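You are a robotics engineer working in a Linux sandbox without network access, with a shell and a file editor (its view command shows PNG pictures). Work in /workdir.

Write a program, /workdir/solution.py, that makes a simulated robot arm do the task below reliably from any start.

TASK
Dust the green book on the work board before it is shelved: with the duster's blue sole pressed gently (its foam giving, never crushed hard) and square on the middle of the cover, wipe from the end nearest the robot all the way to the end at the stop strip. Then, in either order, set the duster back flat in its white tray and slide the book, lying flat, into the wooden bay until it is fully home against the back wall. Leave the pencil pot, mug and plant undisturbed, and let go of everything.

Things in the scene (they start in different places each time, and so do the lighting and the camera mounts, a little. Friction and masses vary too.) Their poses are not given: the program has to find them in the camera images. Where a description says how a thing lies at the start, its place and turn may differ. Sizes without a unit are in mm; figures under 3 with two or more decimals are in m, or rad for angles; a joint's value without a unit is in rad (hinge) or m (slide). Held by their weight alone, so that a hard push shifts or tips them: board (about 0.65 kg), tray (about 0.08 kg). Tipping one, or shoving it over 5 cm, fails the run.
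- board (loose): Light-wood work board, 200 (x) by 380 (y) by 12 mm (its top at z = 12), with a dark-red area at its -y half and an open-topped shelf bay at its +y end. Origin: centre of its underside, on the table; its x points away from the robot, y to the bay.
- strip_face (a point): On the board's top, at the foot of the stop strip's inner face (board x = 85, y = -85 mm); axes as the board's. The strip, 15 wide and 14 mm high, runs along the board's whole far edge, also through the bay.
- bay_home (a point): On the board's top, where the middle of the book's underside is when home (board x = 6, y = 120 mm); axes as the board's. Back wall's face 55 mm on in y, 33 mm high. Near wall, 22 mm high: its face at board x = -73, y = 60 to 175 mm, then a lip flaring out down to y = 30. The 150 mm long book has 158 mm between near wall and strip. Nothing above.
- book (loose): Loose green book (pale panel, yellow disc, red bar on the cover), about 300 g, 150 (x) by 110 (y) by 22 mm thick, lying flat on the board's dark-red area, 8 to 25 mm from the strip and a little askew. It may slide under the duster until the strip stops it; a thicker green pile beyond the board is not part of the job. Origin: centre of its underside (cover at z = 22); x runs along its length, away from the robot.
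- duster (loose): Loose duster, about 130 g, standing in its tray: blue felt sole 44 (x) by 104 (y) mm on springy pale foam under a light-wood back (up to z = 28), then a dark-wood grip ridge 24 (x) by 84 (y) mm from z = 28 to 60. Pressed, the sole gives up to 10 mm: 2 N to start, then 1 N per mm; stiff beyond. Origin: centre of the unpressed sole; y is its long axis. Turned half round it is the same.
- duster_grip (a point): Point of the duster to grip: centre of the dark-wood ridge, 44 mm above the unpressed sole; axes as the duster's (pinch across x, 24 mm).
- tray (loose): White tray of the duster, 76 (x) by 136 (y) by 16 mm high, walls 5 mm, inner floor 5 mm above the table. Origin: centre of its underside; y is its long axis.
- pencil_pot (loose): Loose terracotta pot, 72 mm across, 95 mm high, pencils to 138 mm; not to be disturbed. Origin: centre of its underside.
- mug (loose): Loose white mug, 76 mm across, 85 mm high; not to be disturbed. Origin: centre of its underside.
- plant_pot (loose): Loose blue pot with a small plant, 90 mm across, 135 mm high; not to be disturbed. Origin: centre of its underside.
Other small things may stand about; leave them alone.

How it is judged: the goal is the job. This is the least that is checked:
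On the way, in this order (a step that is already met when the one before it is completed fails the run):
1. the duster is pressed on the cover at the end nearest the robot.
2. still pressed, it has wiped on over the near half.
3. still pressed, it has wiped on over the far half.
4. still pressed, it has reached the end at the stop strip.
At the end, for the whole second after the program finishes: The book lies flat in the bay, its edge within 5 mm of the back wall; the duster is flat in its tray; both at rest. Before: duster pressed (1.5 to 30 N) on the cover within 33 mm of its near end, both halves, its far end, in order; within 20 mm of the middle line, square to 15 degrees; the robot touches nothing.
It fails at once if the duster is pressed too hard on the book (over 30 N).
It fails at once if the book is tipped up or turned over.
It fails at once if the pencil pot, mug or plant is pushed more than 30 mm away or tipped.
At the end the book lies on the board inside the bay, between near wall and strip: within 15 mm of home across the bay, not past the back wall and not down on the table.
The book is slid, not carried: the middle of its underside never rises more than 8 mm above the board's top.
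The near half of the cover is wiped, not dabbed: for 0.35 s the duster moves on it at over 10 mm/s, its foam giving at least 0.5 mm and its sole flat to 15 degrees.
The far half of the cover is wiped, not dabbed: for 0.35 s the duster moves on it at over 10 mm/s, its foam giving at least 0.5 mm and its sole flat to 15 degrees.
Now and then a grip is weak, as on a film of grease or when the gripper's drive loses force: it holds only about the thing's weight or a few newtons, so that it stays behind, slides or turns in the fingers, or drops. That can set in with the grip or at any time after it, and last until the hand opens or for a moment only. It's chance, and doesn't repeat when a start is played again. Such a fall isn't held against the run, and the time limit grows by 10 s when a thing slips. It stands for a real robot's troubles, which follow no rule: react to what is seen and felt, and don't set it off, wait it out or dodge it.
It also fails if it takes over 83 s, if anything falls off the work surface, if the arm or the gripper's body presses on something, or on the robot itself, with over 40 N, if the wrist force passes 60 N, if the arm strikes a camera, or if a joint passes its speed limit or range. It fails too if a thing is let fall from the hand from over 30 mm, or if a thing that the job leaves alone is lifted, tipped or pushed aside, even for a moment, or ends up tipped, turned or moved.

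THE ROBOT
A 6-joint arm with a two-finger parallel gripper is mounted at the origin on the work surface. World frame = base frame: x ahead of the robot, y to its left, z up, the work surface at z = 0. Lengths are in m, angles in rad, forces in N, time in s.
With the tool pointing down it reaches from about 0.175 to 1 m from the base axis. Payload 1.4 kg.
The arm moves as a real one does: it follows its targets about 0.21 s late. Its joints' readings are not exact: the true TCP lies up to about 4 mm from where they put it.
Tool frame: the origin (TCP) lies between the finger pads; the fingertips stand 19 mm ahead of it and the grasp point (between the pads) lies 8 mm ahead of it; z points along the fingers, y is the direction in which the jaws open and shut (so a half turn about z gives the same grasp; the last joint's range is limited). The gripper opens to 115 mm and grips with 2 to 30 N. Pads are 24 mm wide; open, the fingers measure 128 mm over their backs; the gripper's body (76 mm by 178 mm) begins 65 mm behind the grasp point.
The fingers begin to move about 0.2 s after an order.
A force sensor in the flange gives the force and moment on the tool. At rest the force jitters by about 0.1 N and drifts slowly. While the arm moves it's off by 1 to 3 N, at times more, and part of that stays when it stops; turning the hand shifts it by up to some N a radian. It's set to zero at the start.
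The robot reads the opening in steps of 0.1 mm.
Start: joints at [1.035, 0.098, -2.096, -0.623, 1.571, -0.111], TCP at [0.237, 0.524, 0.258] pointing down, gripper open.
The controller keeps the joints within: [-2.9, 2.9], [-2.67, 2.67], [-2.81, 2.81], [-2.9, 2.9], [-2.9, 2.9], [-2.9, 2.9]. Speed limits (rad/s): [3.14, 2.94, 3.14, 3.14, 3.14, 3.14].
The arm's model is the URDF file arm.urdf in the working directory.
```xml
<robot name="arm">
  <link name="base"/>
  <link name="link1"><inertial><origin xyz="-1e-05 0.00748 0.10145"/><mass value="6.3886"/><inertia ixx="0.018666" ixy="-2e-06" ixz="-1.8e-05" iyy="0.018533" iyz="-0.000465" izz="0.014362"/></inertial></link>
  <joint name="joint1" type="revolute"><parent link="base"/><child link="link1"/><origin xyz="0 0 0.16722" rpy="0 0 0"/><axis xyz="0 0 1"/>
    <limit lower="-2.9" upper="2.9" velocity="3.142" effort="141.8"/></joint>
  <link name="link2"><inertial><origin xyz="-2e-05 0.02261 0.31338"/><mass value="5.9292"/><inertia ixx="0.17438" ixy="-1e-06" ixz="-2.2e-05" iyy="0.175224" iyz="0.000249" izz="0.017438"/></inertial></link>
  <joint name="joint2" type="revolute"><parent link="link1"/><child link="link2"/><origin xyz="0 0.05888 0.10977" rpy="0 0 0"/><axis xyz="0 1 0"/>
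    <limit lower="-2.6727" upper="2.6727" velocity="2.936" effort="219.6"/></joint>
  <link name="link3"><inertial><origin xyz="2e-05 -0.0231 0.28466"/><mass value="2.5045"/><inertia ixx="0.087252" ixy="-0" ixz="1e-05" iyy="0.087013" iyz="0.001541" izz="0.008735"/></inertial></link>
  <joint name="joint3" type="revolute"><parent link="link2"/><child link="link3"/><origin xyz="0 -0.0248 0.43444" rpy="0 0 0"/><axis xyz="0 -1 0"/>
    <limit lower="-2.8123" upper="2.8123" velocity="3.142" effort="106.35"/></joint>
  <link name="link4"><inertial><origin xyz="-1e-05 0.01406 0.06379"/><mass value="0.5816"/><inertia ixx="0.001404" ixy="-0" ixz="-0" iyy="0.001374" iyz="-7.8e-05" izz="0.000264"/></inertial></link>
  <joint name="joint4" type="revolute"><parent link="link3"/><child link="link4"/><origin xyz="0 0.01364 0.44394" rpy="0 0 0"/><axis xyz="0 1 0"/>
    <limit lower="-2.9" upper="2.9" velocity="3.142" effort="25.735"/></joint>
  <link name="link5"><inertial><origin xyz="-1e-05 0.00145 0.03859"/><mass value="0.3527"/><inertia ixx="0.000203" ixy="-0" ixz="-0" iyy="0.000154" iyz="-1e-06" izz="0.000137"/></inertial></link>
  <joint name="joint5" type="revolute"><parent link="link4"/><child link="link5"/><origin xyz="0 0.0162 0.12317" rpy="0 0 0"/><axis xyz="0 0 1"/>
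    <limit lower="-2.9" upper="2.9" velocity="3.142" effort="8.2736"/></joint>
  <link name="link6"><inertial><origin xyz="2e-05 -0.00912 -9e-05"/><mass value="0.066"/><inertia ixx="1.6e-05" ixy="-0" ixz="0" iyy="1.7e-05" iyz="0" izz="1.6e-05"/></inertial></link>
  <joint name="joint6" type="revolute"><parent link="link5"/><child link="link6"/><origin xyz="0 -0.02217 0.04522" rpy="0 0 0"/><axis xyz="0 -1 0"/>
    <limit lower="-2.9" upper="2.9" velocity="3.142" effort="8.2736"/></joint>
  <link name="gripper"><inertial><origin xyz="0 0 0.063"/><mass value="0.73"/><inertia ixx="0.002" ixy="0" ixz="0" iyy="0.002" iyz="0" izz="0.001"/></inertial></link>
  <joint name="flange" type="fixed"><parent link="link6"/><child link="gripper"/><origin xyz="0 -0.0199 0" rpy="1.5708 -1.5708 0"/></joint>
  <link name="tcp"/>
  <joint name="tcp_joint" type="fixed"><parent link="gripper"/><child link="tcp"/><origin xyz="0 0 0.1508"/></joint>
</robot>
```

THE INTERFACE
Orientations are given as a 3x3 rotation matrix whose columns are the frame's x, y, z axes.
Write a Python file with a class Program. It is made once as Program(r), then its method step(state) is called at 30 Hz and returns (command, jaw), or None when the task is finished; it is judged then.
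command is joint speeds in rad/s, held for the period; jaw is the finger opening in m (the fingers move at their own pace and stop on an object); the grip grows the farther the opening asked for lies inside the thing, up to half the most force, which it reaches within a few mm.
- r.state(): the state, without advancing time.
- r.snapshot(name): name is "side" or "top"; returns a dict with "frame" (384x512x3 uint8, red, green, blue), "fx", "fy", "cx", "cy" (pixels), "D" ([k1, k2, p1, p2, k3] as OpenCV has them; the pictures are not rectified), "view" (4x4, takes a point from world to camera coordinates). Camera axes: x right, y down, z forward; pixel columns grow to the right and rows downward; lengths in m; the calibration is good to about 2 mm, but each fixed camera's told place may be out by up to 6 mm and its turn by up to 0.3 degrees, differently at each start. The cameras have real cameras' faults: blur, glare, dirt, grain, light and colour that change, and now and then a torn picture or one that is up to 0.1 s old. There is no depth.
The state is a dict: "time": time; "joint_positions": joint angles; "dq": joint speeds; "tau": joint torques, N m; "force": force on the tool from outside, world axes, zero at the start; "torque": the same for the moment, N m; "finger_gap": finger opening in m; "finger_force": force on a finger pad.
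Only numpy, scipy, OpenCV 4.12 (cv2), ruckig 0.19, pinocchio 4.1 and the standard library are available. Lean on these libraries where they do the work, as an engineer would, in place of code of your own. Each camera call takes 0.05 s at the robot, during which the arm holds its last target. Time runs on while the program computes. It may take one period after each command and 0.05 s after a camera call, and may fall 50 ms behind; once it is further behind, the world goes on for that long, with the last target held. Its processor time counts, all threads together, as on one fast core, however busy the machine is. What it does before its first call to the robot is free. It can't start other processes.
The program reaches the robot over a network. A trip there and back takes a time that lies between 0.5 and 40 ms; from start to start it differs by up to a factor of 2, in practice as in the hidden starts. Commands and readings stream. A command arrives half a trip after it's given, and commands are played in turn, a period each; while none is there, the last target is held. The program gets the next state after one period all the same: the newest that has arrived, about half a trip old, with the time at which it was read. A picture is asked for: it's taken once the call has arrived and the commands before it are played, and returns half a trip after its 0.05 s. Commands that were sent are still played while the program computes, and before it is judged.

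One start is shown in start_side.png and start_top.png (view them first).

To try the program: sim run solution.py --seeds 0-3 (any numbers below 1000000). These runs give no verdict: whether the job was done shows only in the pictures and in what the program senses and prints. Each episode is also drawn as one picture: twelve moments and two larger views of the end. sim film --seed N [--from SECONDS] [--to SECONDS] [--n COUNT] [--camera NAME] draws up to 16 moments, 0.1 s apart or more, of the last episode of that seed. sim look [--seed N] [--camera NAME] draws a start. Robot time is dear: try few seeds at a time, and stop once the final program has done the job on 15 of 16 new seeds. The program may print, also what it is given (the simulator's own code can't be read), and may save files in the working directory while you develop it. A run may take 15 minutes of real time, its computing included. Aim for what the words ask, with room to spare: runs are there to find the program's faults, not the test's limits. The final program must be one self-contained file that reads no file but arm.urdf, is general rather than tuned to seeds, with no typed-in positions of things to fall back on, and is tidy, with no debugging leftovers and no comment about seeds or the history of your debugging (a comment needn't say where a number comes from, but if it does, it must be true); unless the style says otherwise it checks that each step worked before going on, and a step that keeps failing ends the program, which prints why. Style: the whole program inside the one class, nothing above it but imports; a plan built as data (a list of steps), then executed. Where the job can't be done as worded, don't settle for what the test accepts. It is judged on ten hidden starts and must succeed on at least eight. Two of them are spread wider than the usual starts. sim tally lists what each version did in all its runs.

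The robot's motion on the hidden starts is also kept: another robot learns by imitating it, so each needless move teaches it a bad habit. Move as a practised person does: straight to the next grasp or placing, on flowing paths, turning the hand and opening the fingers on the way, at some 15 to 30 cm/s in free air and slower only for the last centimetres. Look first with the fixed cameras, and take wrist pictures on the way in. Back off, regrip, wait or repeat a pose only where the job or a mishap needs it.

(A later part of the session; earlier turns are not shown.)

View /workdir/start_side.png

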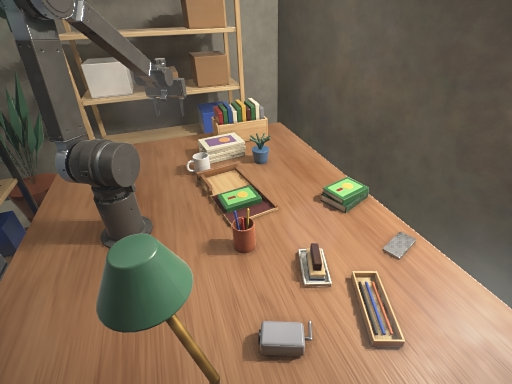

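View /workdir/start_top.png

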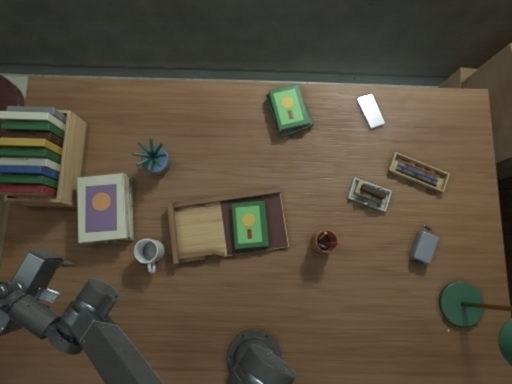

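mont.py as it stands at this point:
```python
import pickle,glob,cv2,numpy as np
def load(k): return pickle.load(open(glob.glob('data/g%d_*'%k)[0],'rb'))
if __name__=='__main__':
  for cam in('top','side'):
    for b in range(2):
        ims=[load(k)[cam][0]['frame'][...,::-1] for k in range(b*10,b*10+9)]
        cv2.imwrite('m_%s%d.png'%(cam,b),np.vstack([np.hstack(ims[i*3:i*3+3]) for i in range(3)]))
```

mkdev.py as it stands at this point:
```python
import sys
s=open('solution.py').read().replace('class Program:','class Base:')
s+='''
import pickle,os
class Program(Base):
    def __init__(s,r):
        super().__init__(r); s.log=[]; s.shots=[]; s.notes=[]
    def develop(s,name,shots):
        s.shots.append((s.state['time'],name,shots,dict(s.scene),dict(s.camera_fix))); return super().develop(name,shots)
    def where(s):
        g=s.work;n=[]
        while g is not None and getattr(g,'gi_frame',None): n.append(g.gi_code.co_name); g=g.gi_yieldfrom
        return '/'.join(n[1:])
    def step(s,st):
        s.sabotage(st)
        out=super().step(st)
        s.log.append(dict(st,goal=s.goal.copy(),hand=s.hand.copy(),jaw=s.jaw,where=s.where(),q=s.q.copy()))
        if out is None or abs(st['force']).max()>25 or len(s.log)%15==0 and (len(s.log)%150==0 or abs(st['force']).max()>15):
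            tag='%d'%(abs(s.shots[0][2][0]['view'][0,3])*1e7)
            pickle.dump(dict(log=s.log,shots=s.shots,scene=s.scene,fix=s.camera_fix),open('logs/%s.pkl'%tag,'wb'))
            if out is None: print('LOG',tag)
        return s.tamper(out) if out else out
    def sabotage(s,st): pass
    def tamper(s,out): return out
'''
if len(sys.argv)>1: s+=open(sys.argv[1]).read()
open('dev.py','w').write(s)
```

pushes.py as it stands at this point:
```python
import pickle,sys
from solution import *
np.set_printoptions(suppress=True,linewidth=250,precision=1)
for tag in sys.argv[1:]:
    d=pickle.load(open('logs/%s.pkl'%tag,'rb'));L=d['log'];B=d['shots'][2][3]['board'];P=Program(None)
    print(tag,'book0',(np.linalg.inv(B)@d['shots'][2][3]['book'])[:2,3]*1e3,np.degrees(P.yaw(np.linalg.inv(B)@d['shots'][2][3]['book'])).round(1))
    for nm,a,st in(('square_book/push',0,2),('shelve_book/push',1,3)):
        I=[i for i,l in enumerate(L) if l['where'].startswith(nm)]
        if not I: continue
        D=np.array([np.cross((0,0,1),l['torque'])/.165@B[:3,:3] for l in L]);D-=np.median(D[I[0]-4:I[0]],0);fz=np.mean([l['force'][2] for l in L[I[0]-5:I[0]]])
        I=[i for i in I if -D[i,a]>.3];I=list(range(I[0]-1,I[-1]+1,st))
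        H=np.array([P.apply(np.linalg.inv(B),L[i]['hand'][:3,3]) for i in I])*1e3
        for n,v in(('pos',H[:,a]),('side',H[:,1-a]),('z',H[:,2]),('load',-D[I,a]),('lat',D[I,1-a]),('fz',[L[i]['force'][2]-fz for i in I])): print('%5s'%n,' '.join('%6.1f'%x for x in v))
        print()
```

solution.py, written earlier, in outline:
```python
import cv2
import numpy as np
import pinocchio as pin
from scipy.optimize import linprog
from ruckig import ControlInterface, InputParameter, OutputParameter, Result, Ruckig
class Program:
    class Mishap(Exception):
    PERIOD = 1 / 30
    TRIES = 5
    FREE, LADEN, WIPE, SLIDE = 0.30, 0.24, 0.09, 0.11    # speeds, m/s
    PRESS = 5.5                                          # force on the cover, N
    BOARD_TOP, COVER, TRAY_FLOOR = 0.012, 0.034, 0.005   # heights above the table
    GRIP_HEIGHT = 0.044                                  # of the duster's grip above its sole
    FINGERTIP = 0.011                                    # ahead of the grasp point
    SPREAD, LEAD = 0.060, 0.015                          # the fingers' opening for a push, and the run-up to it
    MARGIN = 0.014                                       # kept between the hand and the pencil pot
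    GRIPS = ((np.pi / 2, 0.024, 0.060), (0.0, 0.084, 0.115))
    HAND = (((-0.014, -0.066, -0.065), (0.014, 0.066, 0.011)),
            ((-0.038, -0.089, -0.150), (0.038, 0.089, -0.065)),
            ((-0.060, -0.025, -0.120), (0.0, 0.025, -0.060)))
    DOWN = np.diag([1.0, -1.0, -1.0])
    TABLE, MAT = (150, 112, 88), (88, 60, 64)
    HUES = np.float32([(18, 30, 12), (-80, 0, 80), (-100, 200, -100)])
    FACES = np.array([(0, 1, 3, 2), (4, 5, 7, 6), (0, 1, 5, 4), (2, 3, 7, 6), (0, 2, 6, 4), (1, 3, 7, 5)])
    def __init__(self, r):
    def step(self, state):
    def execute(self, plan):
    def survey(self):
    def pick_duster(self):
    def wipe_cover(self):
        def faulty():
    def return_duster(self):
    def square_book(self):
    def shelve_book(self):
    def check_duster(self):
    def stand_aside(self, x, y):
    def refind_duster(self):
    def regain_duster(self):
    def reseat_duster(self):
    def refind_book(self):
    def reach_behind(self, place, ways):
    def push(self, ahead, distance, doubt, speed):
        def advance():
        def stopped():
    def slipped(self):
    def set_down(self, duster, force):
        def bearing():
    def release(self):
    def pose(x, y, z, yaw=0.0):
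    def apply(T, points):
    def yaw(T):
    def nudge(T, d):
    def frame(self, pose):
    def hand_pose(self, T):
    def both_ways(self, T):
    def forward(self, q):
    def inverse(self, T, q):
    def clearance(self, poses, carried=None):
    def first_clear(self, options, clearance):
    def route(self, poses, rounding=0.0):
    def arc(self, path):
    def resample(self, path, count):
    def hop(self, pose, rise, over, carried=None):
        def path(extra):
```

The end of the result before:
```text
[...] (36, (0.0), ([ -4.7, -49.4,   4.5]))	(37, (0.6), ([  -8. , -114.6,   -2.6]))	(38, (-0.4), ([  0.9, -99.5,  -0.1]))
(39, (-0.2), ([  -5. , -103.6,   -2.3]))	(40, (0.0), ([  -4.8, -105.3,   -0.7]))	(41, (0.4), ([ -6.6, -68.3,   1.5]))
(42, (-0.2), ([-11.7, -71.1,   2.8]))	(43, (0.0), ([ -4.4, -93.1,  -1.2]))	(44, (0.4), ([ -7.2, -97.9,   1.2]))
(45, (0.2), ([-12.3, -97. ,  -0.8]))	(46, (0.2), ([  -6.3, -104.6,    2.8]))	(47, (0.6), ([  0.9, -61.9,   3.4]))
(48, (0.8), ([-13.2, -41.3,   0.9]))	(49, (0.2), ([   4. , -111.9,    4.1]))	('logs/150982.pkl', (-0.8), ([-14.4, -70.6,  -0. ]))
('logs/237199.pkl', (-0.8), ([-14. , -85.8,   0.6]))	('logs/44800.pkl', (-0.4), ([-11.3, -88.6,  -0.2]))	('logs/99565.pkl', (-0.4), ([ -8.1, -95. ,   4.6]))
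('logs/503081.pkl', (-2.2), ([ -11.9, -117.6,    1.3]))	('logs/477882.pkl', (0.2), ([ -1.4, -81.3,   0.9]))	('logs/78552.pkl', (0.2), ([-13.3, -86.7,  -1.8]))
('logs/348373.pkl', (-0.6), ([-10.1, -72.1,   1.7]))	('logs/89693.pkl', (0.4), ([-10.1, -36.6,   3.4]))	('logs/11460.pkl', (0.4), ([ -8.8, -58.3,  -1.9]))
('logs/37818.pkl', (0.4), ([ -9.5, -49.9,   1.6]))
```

```bash
cd /workdir; cat > t5.py <<'E'
import pickle,glob
from solution import *
from mont import load
from multiprocessing import Pool
class R:
    def __init__(s,d): s.d=d;s.i=0
    def snapshot(s,n): s.i+=1;return s.d[n][s.i%3]
st=load(0)['st']
def run(k):
    P=Program(R(load(k)));P.step(st);P.step(st);s=P.scene;cam=P.first[0][0];out=[]
    x, y = np.meshgrid(np.arange(-0.104, 0.104, 0.002), np.arange(-0.196, 0.196, 0.002))
    grid = np.dstack([x, y, np.full_like(x, .012)])
    ob = P.apply(np.linalg.inv(s["book"]) @ s["board"], grid)[..., :2]
    bare = np.any(np.abs(ob) > (0.088, 0.075), axis=2);B = cv2.GaussianBlur(cam["hues"][..., 0], (0, 0), 0.6)
    lip=(x<-.06)&(y>.015)&(y<.07)
    for m,ax in((bare,(0,1)),(bare&~lip,(0,1)),(bare,(0,)),(bare&(x>.07),(1,)),(bare&(x<-.06),(1,)),(bare&(abs(x)<.06),(1,)),(bare&~lip&~((abs(x)<.06)&(y>.03)&(y<.16)),(0,1))):
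        def sh(t):
            flat = cv2.remap(B, np.float32(P.project(cam, P.apply(s['board']@P.pose(0,0,0,t), grid))), None, 1)
            return sum(np.sum((np.gradient(flat, axis=a) * m).sum(1 - a) ** 2) for a in ax)
        out.append(np.degrees(max(np.radians(np.arange(-4,4,.1)),key=sh)))
    return out+[np.degrees(P.yaw(np.linalg.inv(s['board'])@s['book']))]
A=np.array(Pool(4).map(run,range(50)));print(np.median(A,0).round(2),A.std(0).round(2));D=A[:,-1:]-A[:,:-1];print(D.min(0).round(1),D.max(0).round(1),D.mean(0).round(2))
E
OMP_NUM_THREADS=1 python3 t5.py
```

```text
[ 0.    0.    0.4  -0.1   2.3   2.25  0.    0.66] [0.16 0.16 0.27 0.23 2.   1.96 0.15 2.36]
[-3.2 -3.2 -3.6 -3.3 -6.7 -7.2 -3.2] [4.5 4.4 4.  4.5 7.7 5.7 4.5] [ 0.49  0.5   0.06  0.59 -1.21 -1.46  0.52]
```

```bash
cd /workdir; rm logs/*; python3 mkdev.py; sim run dev.py --seeds 110-117 > out.txt; python3 summ.py out.txt
```

View /workdir/z.png

```text
== seed 110 80726 ran (24.61 s, 0.97 s of it while the pro wrist_N': 6.89 ['Done at 22.9 s.']
   gap 24 press 4.2..6.9 z 75.0 board0 [499.4 145.5  -2.1] moved [2.5 4.6 0.6] book [  8.2 119.2   1.5] duster [ 1.5  0.3 -0.9] tray moved [-0.3  0.1  0.7]
== seed 111 94399 ran (23.67 s, 0.92 s of it while the pro wrist_N': 7.37 ['Done at 22.0 s.']
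   gap 24 press 4.9..7.2 z 74.4 board0 [454.2 102.3   2.4] moved [ 3.1 -0.6  0.7] book [  6.  124.3   0.3] duster [5.1 0.4 0.5] tray moved [ 0.7 -0.4  0. ]
== seed 112 538226 ran (25.28 s, 1.04 s of it while the pro wrist_N': 6.35 ['Done at 23.6 s.']
   gap 84 press 4.2..6.8 z 75.4 board0 [614.5 -13.9 -14.2] moved [2.4 3.9 0.4] book [  9.5 121.7   0.6] duster [ 3.1  1.6 -0.4] tray moved [-1.7 -1.3 -0.5]
== seed 113 414872 ran (25.82 s, 0.88 s of it while the pro wrist_N': 7.64 ['Done at 24.1 s.']
   gap 24 press 5.3..7.5 z 74.9 board0 [531.6  62.    1. ] moved [1.9 4.2 0.3] book [  7.9 121.4   0.7] duster [4.7 1.5 0.5] tray moved [1.6 0.  0.3]
== seed 114 17364 ran (23.77 s, 0.9 s of it while the prog wrist_N': 7.19 ['Done at 22.1 s.']
   gap 24 press 4.6..7.1 z 75.7 board0 [456.5  39.6   3.3] moved [2.  4.1 0.4] book [  8.3 120.1   0.4] duster [-0.1  1.1 -0.3] tray moved [-0.4 -0.9  0.4]
== seed 115 124285 ran (24.47 s, 1.02 s of it while the pro wrist_N': 6.73 ['Done at 22.8 s.']
   gap 24 press 4.9..7.6 z 74.5 board0 [446.6 -28.5   6.7] moved [3.5 4.5 0.7] book [ 11.6 120.6  -0. ] duster [ 6.2  1.8 -0. ] tray moved [-2.2 -1.  -0.5]
== seed 116 554771 ran (24.98 s, 0.93 s of it while the pro wrist_N': 6.88 ['Done at 23.3 s.']
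   gap 24 press 4.0..6.8 z 75.3 board0 [524.   23.4   9.6] moved [4.  4.5 0.6] book [  8.1 117.9  -0.3] duster [ 1.2  4.7 -0.6] tray moved [ 0.  -2.9  0.2]
== seed 117 430213 ran (24.47 s, 0.97 s of it while the pro wrist_N': 7.52 ['Done at 22.7 s.']
   gap 24 press 5.0..7.5 z 74.8 board0 [477.1 158.3  -5.8] moved [1.8 2.7 0.4] book [ 10.2 120.3   0.1] duster [-0.3 -0.2  0.1] tray moved [ 0.8 -1.1 -0. ]
```

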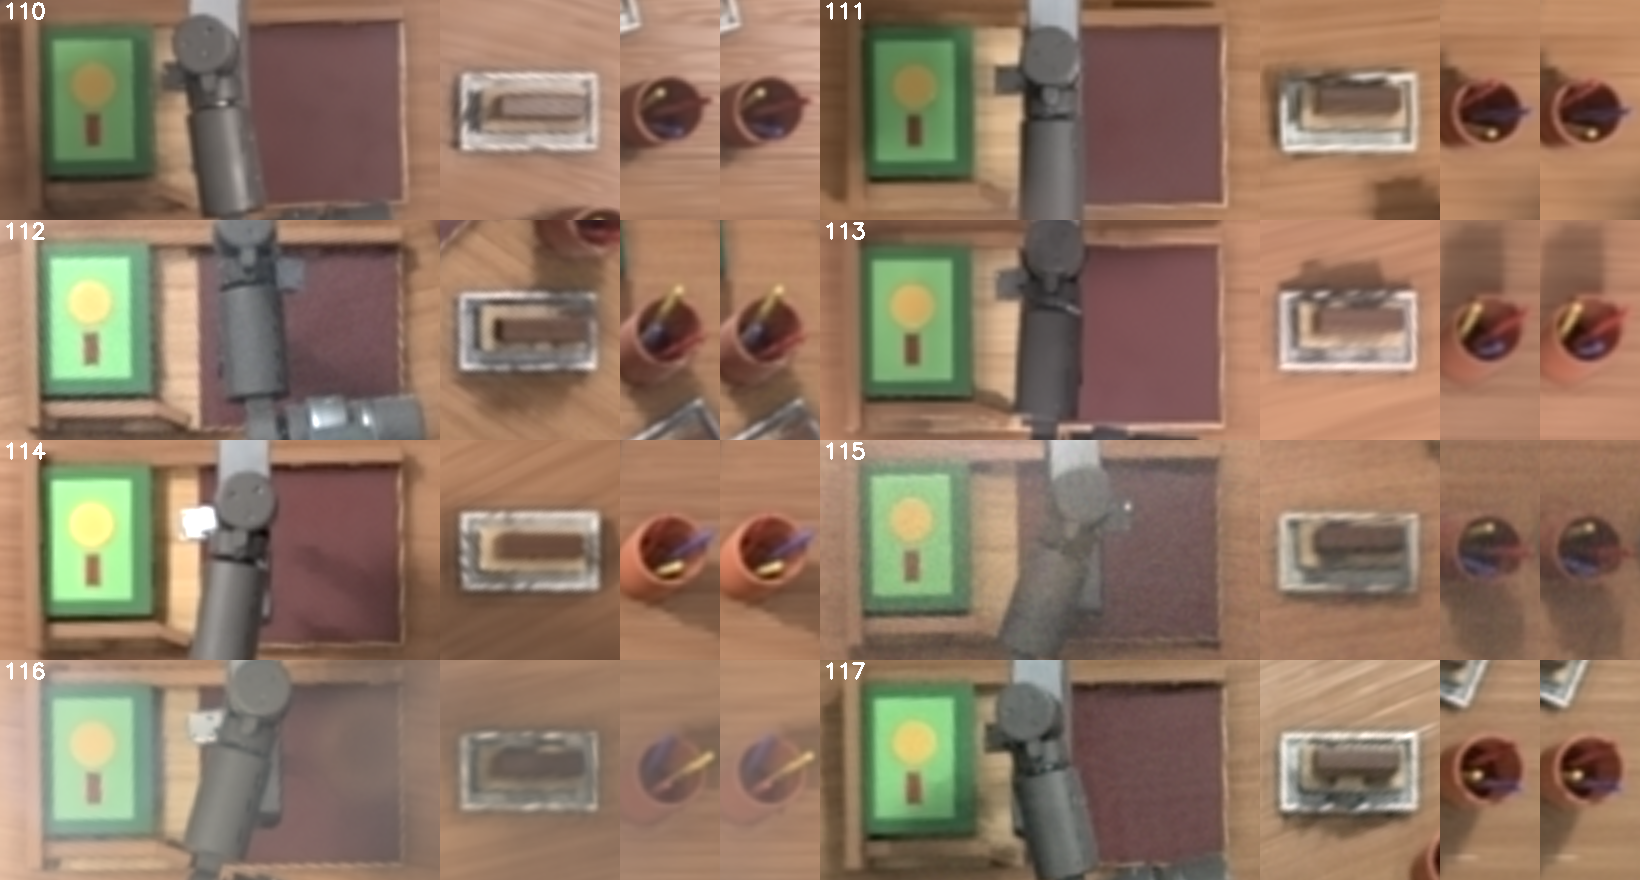

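```bash
cd /workdir; python3 pushes.py 94399 554771 124285| cut -c1-230; python3 - <<'E'
import pickle,glob
from solution import *
np.set_printoptions(suppress=True,precision=1,linewidth=200)
P=Program(None);f=lambda T:np.r_[T[:2,3]*1000,np.degrees(P.yaw(T))]
for g in glob.glob('logs/*'):
    d=pickle.load(open(g,'rb'));s0=d['shots'][2][3];L=d['log'];P.camera_fix=d['fix'];P.state=L[0]
    c=[P.develop(s[1],s[2]) for s in d['shots'][:2]];n=('tray','duster');s={'tray':s0['tray'],'duster':s0['duster']};s=P.fit(c,s,n)
    print(g,'initial',f(np.linalg.inv(s['tray'])@s['duster']),'final',f(np.linalg.inv(d['scene']['tray'])@d['scene']['duster']),'tray fit',f(np.linalg.inv(s0['tray'])@s['tray']))
w=None
for l in L:
    if l['where']!=w: w=l['where'];print('%.2f'%l['time'],w,end=' | ')
E
cat > weak.py <<'E'
    def sabotage(s,st):
        if not hasattr(s,'when'):
            s.when=None;s.until=-1;s.t0=None
        if s.when is None and s.shots:
            k=len(os.listdir('claims'))
            while True:
                try: os.mkdir('claims/%d'%k);break
                except FileExistsError: k+=1
            s.when=WHEN[k%len(WHEN)]
        if s.when and s.until<0 and s.where().startswith(s.when[0]):
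            s.t0=s.t0 or st['time']
            if st['time']>=s.t0+s.when[1]: s.until=st['time']+s.when[3]; s.width=s.jaw+.012; print('SAB',s.when,st['time'])
        if s.until>0 and s.grip is None: s.until=0
    def tamper(s,out):
        return (out[0],s.width+s.when[2]) if s.state['time']<s.until else out
WHEN=[('wipe_cover/set_down',0,.001,9),('wipe_cover/set_down',.9,.001,.3),('wipe_cover/set_down',1.3,.001,.3),('wipe_cover/travel',.3,.0003,9),
('return_duster/set_down',0,.001,9),('return_duster/set_down',1.1,.001,.3),('return_duster/set_down',.7,.0005,.1),('wipe_cover/set_down',.5,-.0001,9)]
E
rm -rf claims; mkdir claims; python3 mkdev.py weak.py; sim run dev.py --seeds 118-125 > out.txt; grep -E "SAB|^seed.*(ran|stop)" out.txt; python3 summ.py out.txt
```

View /workdir/z.png

```text
94399 book0 [  11.  -106.7] -0.0
  pos  -94.0  -91.1  -88.1  -85.0  -81.9  -79.5  -77.8  -76.6  -75.5
 side -107.2 -107.1 -106.9 -106.8 -106.8 -106.7 -106.6 -106.5 -106.5
    z   31.2   31.1   31.0   31.0   31.0   31.0   31.1   31.1   31.1
 load    0.0    1.2    1.3    1.1    0.8    1.5    1.3    2.1    1.6
  lat   -0.0    0.5    0.5    0.6    0.2    0.6    0.5   -0.5   -0.5
   fz    0.1    1.4    1.8    1.6    0.0    1.2    0.1    0.1   -0.6

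  pos -171.1 -166.3 -161.3 -155.6 -147.6 -137.7 -127.1 -116.2 -105.3  -94.4  -83.4  -72.5  -61.5  -50.5  -39.5  -28.5  -17.5   -6.5    4.5   15.5   26.4   35.8   41.8   45.2   47.5   49.5   51.4   53.3   54.9   56.8
 side   13.8   13.6   13.7   13.8   13.7   13.6   13.5   13.4   13.3   13.2   13.1   13.0   12.7   12.1   12.0   12.2   12.3   12.2   12.2   12.0   11.9   11.7   11.4   11.2   11.1   11.0   11.0   11.0   10.9   10.8
    z   30.2   30.4   30.8   31.2   31.4   31.6   31.9   32.1   32.3   32.5   32.7   33.0   33.1   33.1   33.3   33.7   34.1   34.6   35.0   35.0   35.0   35.0   35.1   35.2   35.3   35.5   35.6   35.7   35.8   35.9
 load   -0.1    0.7    0.8    1.0    0.9    0.8    0.7    0.7    0.8    0.7    0.7    0.7    0.7    0.8    0.6    0.6    0.7    0.8    0.7    0.8    0.7    0.4    0.5    0.6    0.7    0.6    0.6    0.7    2.1    1.6
  lat    0.0   -0.2   -0.2   -0.2   -0.2   -0.0    0.0   -0.1   -0.0    0.0   -0.0   -0.1    0.1    0.1    0.0    0.1   -0.1   -0.0   -0.1    0.0    0.2    0.1    0.1    0.0    0.1   -0.0    0.1    0.1    0.6    0.6
   fz   -0.9   -1.0   -1.3   -1.3   -1.1   -2.0   -1.7   -1.3   -1.0   -1.8   -1.9   -2.3   -1.6   -1.1   -0.4   -1.3   -0.3   -0.9   -0.9   -0.8   -1.0   -0.9   -1.4   -1.7   -1.7   -1.2   -1.6   -1.4   -2.1   -1.9

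554771 book0 [ 11. -69.] -0.0
  pos  -94.6  -91.8  -88.8  -85.5  -82.4  -79.9  -78.2  -76.9  -75.7  -74.4
 side  -69.6  -69.3  -69.2  -69.1  -69.0  -69.0  -68.9  -68.8  -68.7  -68.7
    z   31.2   30.9   30.9   30.9   31.0   31.1   31.1   31.2   31.2   31.4
 load    0.2    2.4    2.2    1.5    1.0    0.9    3.4    2.7    2.6    2.5
  lat    0.1    1.1   -0.1   -0.0    0.1    0.1   -0.6   -0.6   -0.6   -0.5
   fz   -0.7    1.9    0.9   -0.1   -1.0   -1.2    0.7   -0.5   -1.8   -1.5

  pos -140.2 -135.5 -130.5 -124.9 -116.9 -106.9  -96.3  -85.4  -74.5  -63.6  -52.7  -41.7  -30.7  -19.7   -8.7    2.3   13.3   23.9   32.3   37.2   40.1   42.2   44.2   46.1   47.7   49.5
 side   15.0   14.7   14.7   14.8   14.7   14.6   14.5   14.5   14.4   14.3   14.2   14.1   14.0   13.9   13.8   13.7   13.6   13.5   13.4   13.3   13.3   13.2   13.2   13.2   13.3   13.2
    z   30.2   30.3   30.7   31.1   31.2   31.4   31.7   31.9   32.1   32.2   32.4   32.6   32.9   33.1   33.3   33.5   33.7   33.9   34.1   34.3   34.5   34.7   35.0   35.2   35.4   35.6
 load   -0.0    1.0    1.1    1.3    1.2    1.1    1.1    1.1    1.2    1.2    1.2    1.1    1.1    1.2    1.1    1.2    1.2    1.0    0.8    0.9    1.1    1.1    1.2    1.2    2.4    2.6
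  lat    0.0    0.0    0.0   -0.1   -0.1    0.0   -0.1   -0.1   -0.2   -0.3   -0.2   -0.2   -0.3   -0.2   -0.1   -0.2   -0.2   -0.0    0.0   -0.0   -0.1   -0.2   -0.2   -0.1    0.4    0.7
   fz    0.0   -1.3   -0.6   -1.2   -0.9   -1.5   -1.0   -0.9   -1.1   -1.4   -1.4   -0.6   -0.5   -1.2   -1.3   -0.8   -1.3   -0.2   -0.2   -0.4   -1.3   -0.9   -1.5   -1.3   -1.2   -1.3

124285 book0 [ 11.  -94.6] 0.0
  pos -100.6  -97.5  -94.5  -91.3  -88.2  -85.7  -83.8  -82.4  -81.1  -79.8  -78.5  -77.2  -76.0  -74.7  -73.7  -72.5  -71.3  -70.3
 side  -95.4  -95.3  -95.1  -95.0  -95.0  -95.0  -95.0  -94.9  -94.8  -94.8  -94.9  -94.9  -94.9  -95.0  -94.9  -94.9  -94.9  -95.1
    z   31.1   31.1   31.0   31.0   31.1   31.1   31.2   31.3   31.4   31.5   31.7   31.8   32.0   32.1   32.2   32.3   32.4   32.6
 load    0.2    1.6    1.9    1.6    1.2    1.1    1.1    1.2    1.2    1.1    1.2    1.2    1.1    1.1    2.0    2.1    2.0    1.8
  lat   -0.0   -0.8   -0.2   -0.1   -0.2   -0.1   -0.1   -0.1   -0.1   -0.1   -0.1   -0.1   -0.1   -0.1   -0.9   -0.9   -0.6   -0.3
   fz   -0.5    0.5    1.5    0.6   -0.5   -1.2   -1.3   -1.4   -1.9   -1.2   -1.1   -0.6   -0.5   -0.9   -1.1   -1.3   -1.7   -1.7

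  pos -159.1 -154.4 -149.4 -143.6 -135.6 -125.6 -114.9 -104.1  -93.2  -82.3  -71.3  -60.4  -49.4  -38.4  -27.4  -16.4   -5.4    5.6   16.6   27.6   37.8   44.9   48.9   51.5   53.5   55.5   57.2   59.1
 side   19.0   18.9   18.8   18.8   18.7   18.5   18.3   18.2   18.1   18.0   17.8   17.6   17.5   17.3   17.1   17.0   16.8   16.7   16.5   16.3   16.1   15.9   15.9   15.9   15.9   15.9   15.8   15.7
    z   30.7   31.0   31.2   31.4   31.6   31.7   31.9   32.2   32.4   32.6   32.7   32.9   33.1   33.3   33.5   33.7   33.9   34.1   34.3   34.5   34.7   34.9   35.1   35.4   35.6   35.9   36.1   36.2
 load    0.1    1.1    1.1    1.3    1.2    1.2    1.0    1.2    1.0    1.1    1.0    1.1    1.2    1.1    1.1    1.1    1.1    1.2    1.1    1.0    0.8    1.0    1.0    1.1    1.1    1.1    2.0    2.1
  lat    0.0    0.1    0.0    0.1    0.1    0.1    0.0    0.1    0.0    0.1    0.0   -0.0   -0.0    0.1    0.1    0.0    0.0    0.0    0.1    0.0    0.0    0.0    0.0    0.1    0.1    0.1    0.3    0.2
   fz   -0.4   -0.7   -0.9   -1.0   -1.3   -1.0   -0.9   -1.2   -0.6   -0.5   -0.5   -0.7   -1.1   -1.7   -0.5   -0.8   -0.7   -1.7   -1.5   -1.1   -0.6   -0.3   -0.8   -1.3   -1.0   -1.4   -1.7   -1.6

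logs/554771.pkl initial [1.7 1.9 1.1] final [ 1.2  4.7 -0.6] tray fit [ 0.1 -3.1  0.1]
logs/538226.pkl initial [ 3.4  4.2 -1.5] final [ 3.1  1.6 -0.4] tray fit [-2.2 -0.2 -0.1]
logs/17364.pkl initial [-2.9  3.3 -0.1] final [-0.1  1.1 -0.3] tray fit [-0.4 -0.4  0.3]
logs/430213.pkl initial [-1.9  0.7  2.5] final [-0.3 -0.2  0.1] tray fit [ 0.4 -0.3  0.3]
logs/94399.pkl initial [2.9 3.9 1.8] final [5.1 0.4 0.5] tray fit [ 0.6 -0.   0.2]
logs/414872.pkl initial [ 3.2 -1.2  2.7] final [4.7 1.5 0.5] tray fit [ 1.6 -1.5  0.3]
logs/80726.pkl initial [3.3 3.1 1.8] final [ 1.5  0.3 -0.9] tray fit [-0.3 -0.3  0.4]
logs/124285.pkl initial [ 3.4  3.8 -2.3] final [ 6.2  1.8 -0. ] tray fit [-1.8 -1.  -0.1]
0.00 survey | 0.03 square_book/reach_behind/descend/travel | 4.66 square_book/reach_behind/descend/wait | 4.76 square_book/push | 6.33 square_book/push/ease | 6.46 pick_duster/descend/travel | 8.59 pick_duster/descend/wait | 8.72 pick_duster/wait | 9.22 wipe_cover/set_down/travel | 11.66 wipe_cover/set_down/ease | 11.76 wipe_cover/wait | 11.86 wipe_cover/travel | 13.36 wipe_cover/wait | 13.49 return_duster/set_down/travel | 15.86 return_duster/set_down/ease | 15.96 return_duster/release/wait | 16.29 shelve_book/reach_behind/descend/travel | 17.99 shelve_book/reach_behind/descend/wait | 18.09 shelve_book/push | 21.39 shelve_book/push/ease | 21.52 shelve_book/travel | 22.32 shelve_book/wait | 22.52 check_duster | 22.77  | seed 118: ran (32.17 s, 1.37 s of it while the program computed)
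    SAB ('wipe_cover/travel', 0.3, 0.0003, 9) 11.125
seed 119: ran (28.37 s, 2.84 s of it while the program computed)
    SAB ('wipe_cover/set_down', 0.9, 0.001, 0.3) 9.4917
seed 120: ran (32.92 s, 1.76 s of it while the program computed)
    SAB ('wipe_cover/set_down', 1.3, 0.001, 0.3) 10.375
seed 121: ran (36.2 s, 2.0 s of it while the program computed)
    SAB ('wipe_cover/set_down', 0, 0.001, 9) 8.4583
seed 122: ran (55.04 s, 3.13 s of it while the program computed)
    SAB ('return_duster/set_down', 0, 0.001, 9) 13.075
seed 123: ran (41.56 s, 2.15 s of it while the program computed)
    SAB ('return_duster/set_down', 1.1, 0.001, 0.3) 14.725
seed 124: ran (31.11 s, 1.69 s of it while the program computed)
    SAB ('return_duster/set_down', 0.7, 0.0005, 0.1) 13.4917
seed 125: ran (24.2 s, 0.97 s of it while the program computed)
    SAB ('wipe_cover/set_down', 0.5, -0.0001, 9) 9.1917
== seed 118 8646 ran (32.17 s, 1.37 s of it while the pro wrist_N': 6.67 ['11.9 s, wipe the cover: the duster did not stay evenly pressed on the cover', 'Done at 30.4 s.']
   gap 84 press 1.1..8.0 z 74.9 board0 [578.5  61.1  -9.6] moved [3.5 0.4 0.7] book [  6.2 124.6   0.2] duster [ 5.7  0.7 -0.4] tray moved [-0.2 -1.7 -0.6]
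== seed 119 233398 ran (28.37 s, 2.84 s of it while the pro wrist_N': 4.31 ['10.4 s, wipe the cover: the duster slipped out of the fingers', '17.2 s, wipe the cover: the fingers missed the ridge', '23.0 s, wipe the cover: the fingers missed the ridge', '24.7 s, wipe the cover: the duster is not to be seen standing on its sole', '26.3 s, wipe the cover: the duster is not to be seen standing on its sole', 'Giving up: could not wipe the cover in 5 tries.']
board0 [496.1  40.4 -11. ] moved [5.6 2.4 1.5] book [  7.4 -53.3  -2.1] duster [-125.   365.1  -26.3] tray moved [ 0.  0. -0.]
== seed 120 282112 ran (32.92 s, 1.76 s of it while the pro wrist_N': 6.8 ['11.1 s, wipe the cover: the duster slipped out of the fingers', 'Done at 31.2 s.']
   gap 24 press 4.9..7.0 z 74.8 board0 [469.5  50.4   2.1] moved [2.  3.4 0.9] book [  4.9 121.8   0.3] duster [ 0.2  0.8 -0.2] tray moved [ 1.5  1.5 -0.4]
== seed 121 474121 ran (36.2 s, 2.0 s of it while the progr wrist_N': 6.29 ['12.2 s, wipe the cover: the duster met nothing', 'Done at 34.5 s.']
   gap 24 press 4.8..7.3 z 74.8 board0 [442.9 166.8   0.1] moved [1.5 4.1 0.4] book [  9.9 120.    1.1] duster [-0.9 -0.9  0.4] tray moved [-0.4  0.3 -0.3]
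== seed 122 135018 ran (55.04 s, 3.13 s of it while the pro wrist_N': 6.84 ['17.0 s, set the duster in its tray: the duster met nothing', '25.1 s, set the duster in its tray: the fingers missed the ridge', '31.3 s, set the duster in its tray: the fingers missed the ridge', '37.4 s, set the duster in its tray: the fingers missed the ridge', 'Done at 53.2 s.']
   gap 24 press 4.6..7.0 z 75.1 board0 [545.3 -45.2  -9.6] moved [5.  4.9 1.1] book [  7.1 119.9   0. ] duster [2.7 0.2 0.6] tray moved [-0.4 -1.3 -0. ]
== seed 123 314950 ran (41.56 s, 2.15 s of it while the pro wrist_N': 6.25 ['15.6 s, set the duster in its tray: the duster slipped out of the fingers', "26.2 s, set the duster in its tray: the duster touched 16 mm above the tray's floor", 'Done at 39.8 s.']
   gap 24 press 4.6..7.0 z 74.8 board0 [552.5  25.8 -10. ] moved [2.1 3.7 0.3] book [  9.4 122.    0.2] duster [ 5.4 -6.  -0.9] tray moved [-0.8 -2.5 -0.3]
== seed 124 445206 ran (31.11 s, 1.69 s of it while the pro wrist_N': 6.26 ['14.2 s, set the duster in its tray: the duster slipped out of the fingers', 'Done at 29.4 s.']
   gap 24 press 4.1..6.7 z 75.6 board0 [609.9 114.1   3.9] moved [2.3 3.3 0. ] book [  7.4 119.5   1.1] duster [ 7.3  2.3 -0.2] tray moved [-0.4 -0.4 -0.1]
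== seed 125 88930 ran (24.2 s, 0.97 s of it while the prog wrist_N': 6.62 ['Done at 22.5 s.']
   gap 24 press 5.0..7.7 z 74.7 board0 [545.2 159.8  -9.1] moved [2.8 3.3 1. ] book [  7.2 120.7  -0.1] duster [ 0.6  2.3 -1.3] tray moved [ 0.2 -0.6 -0.2]
```

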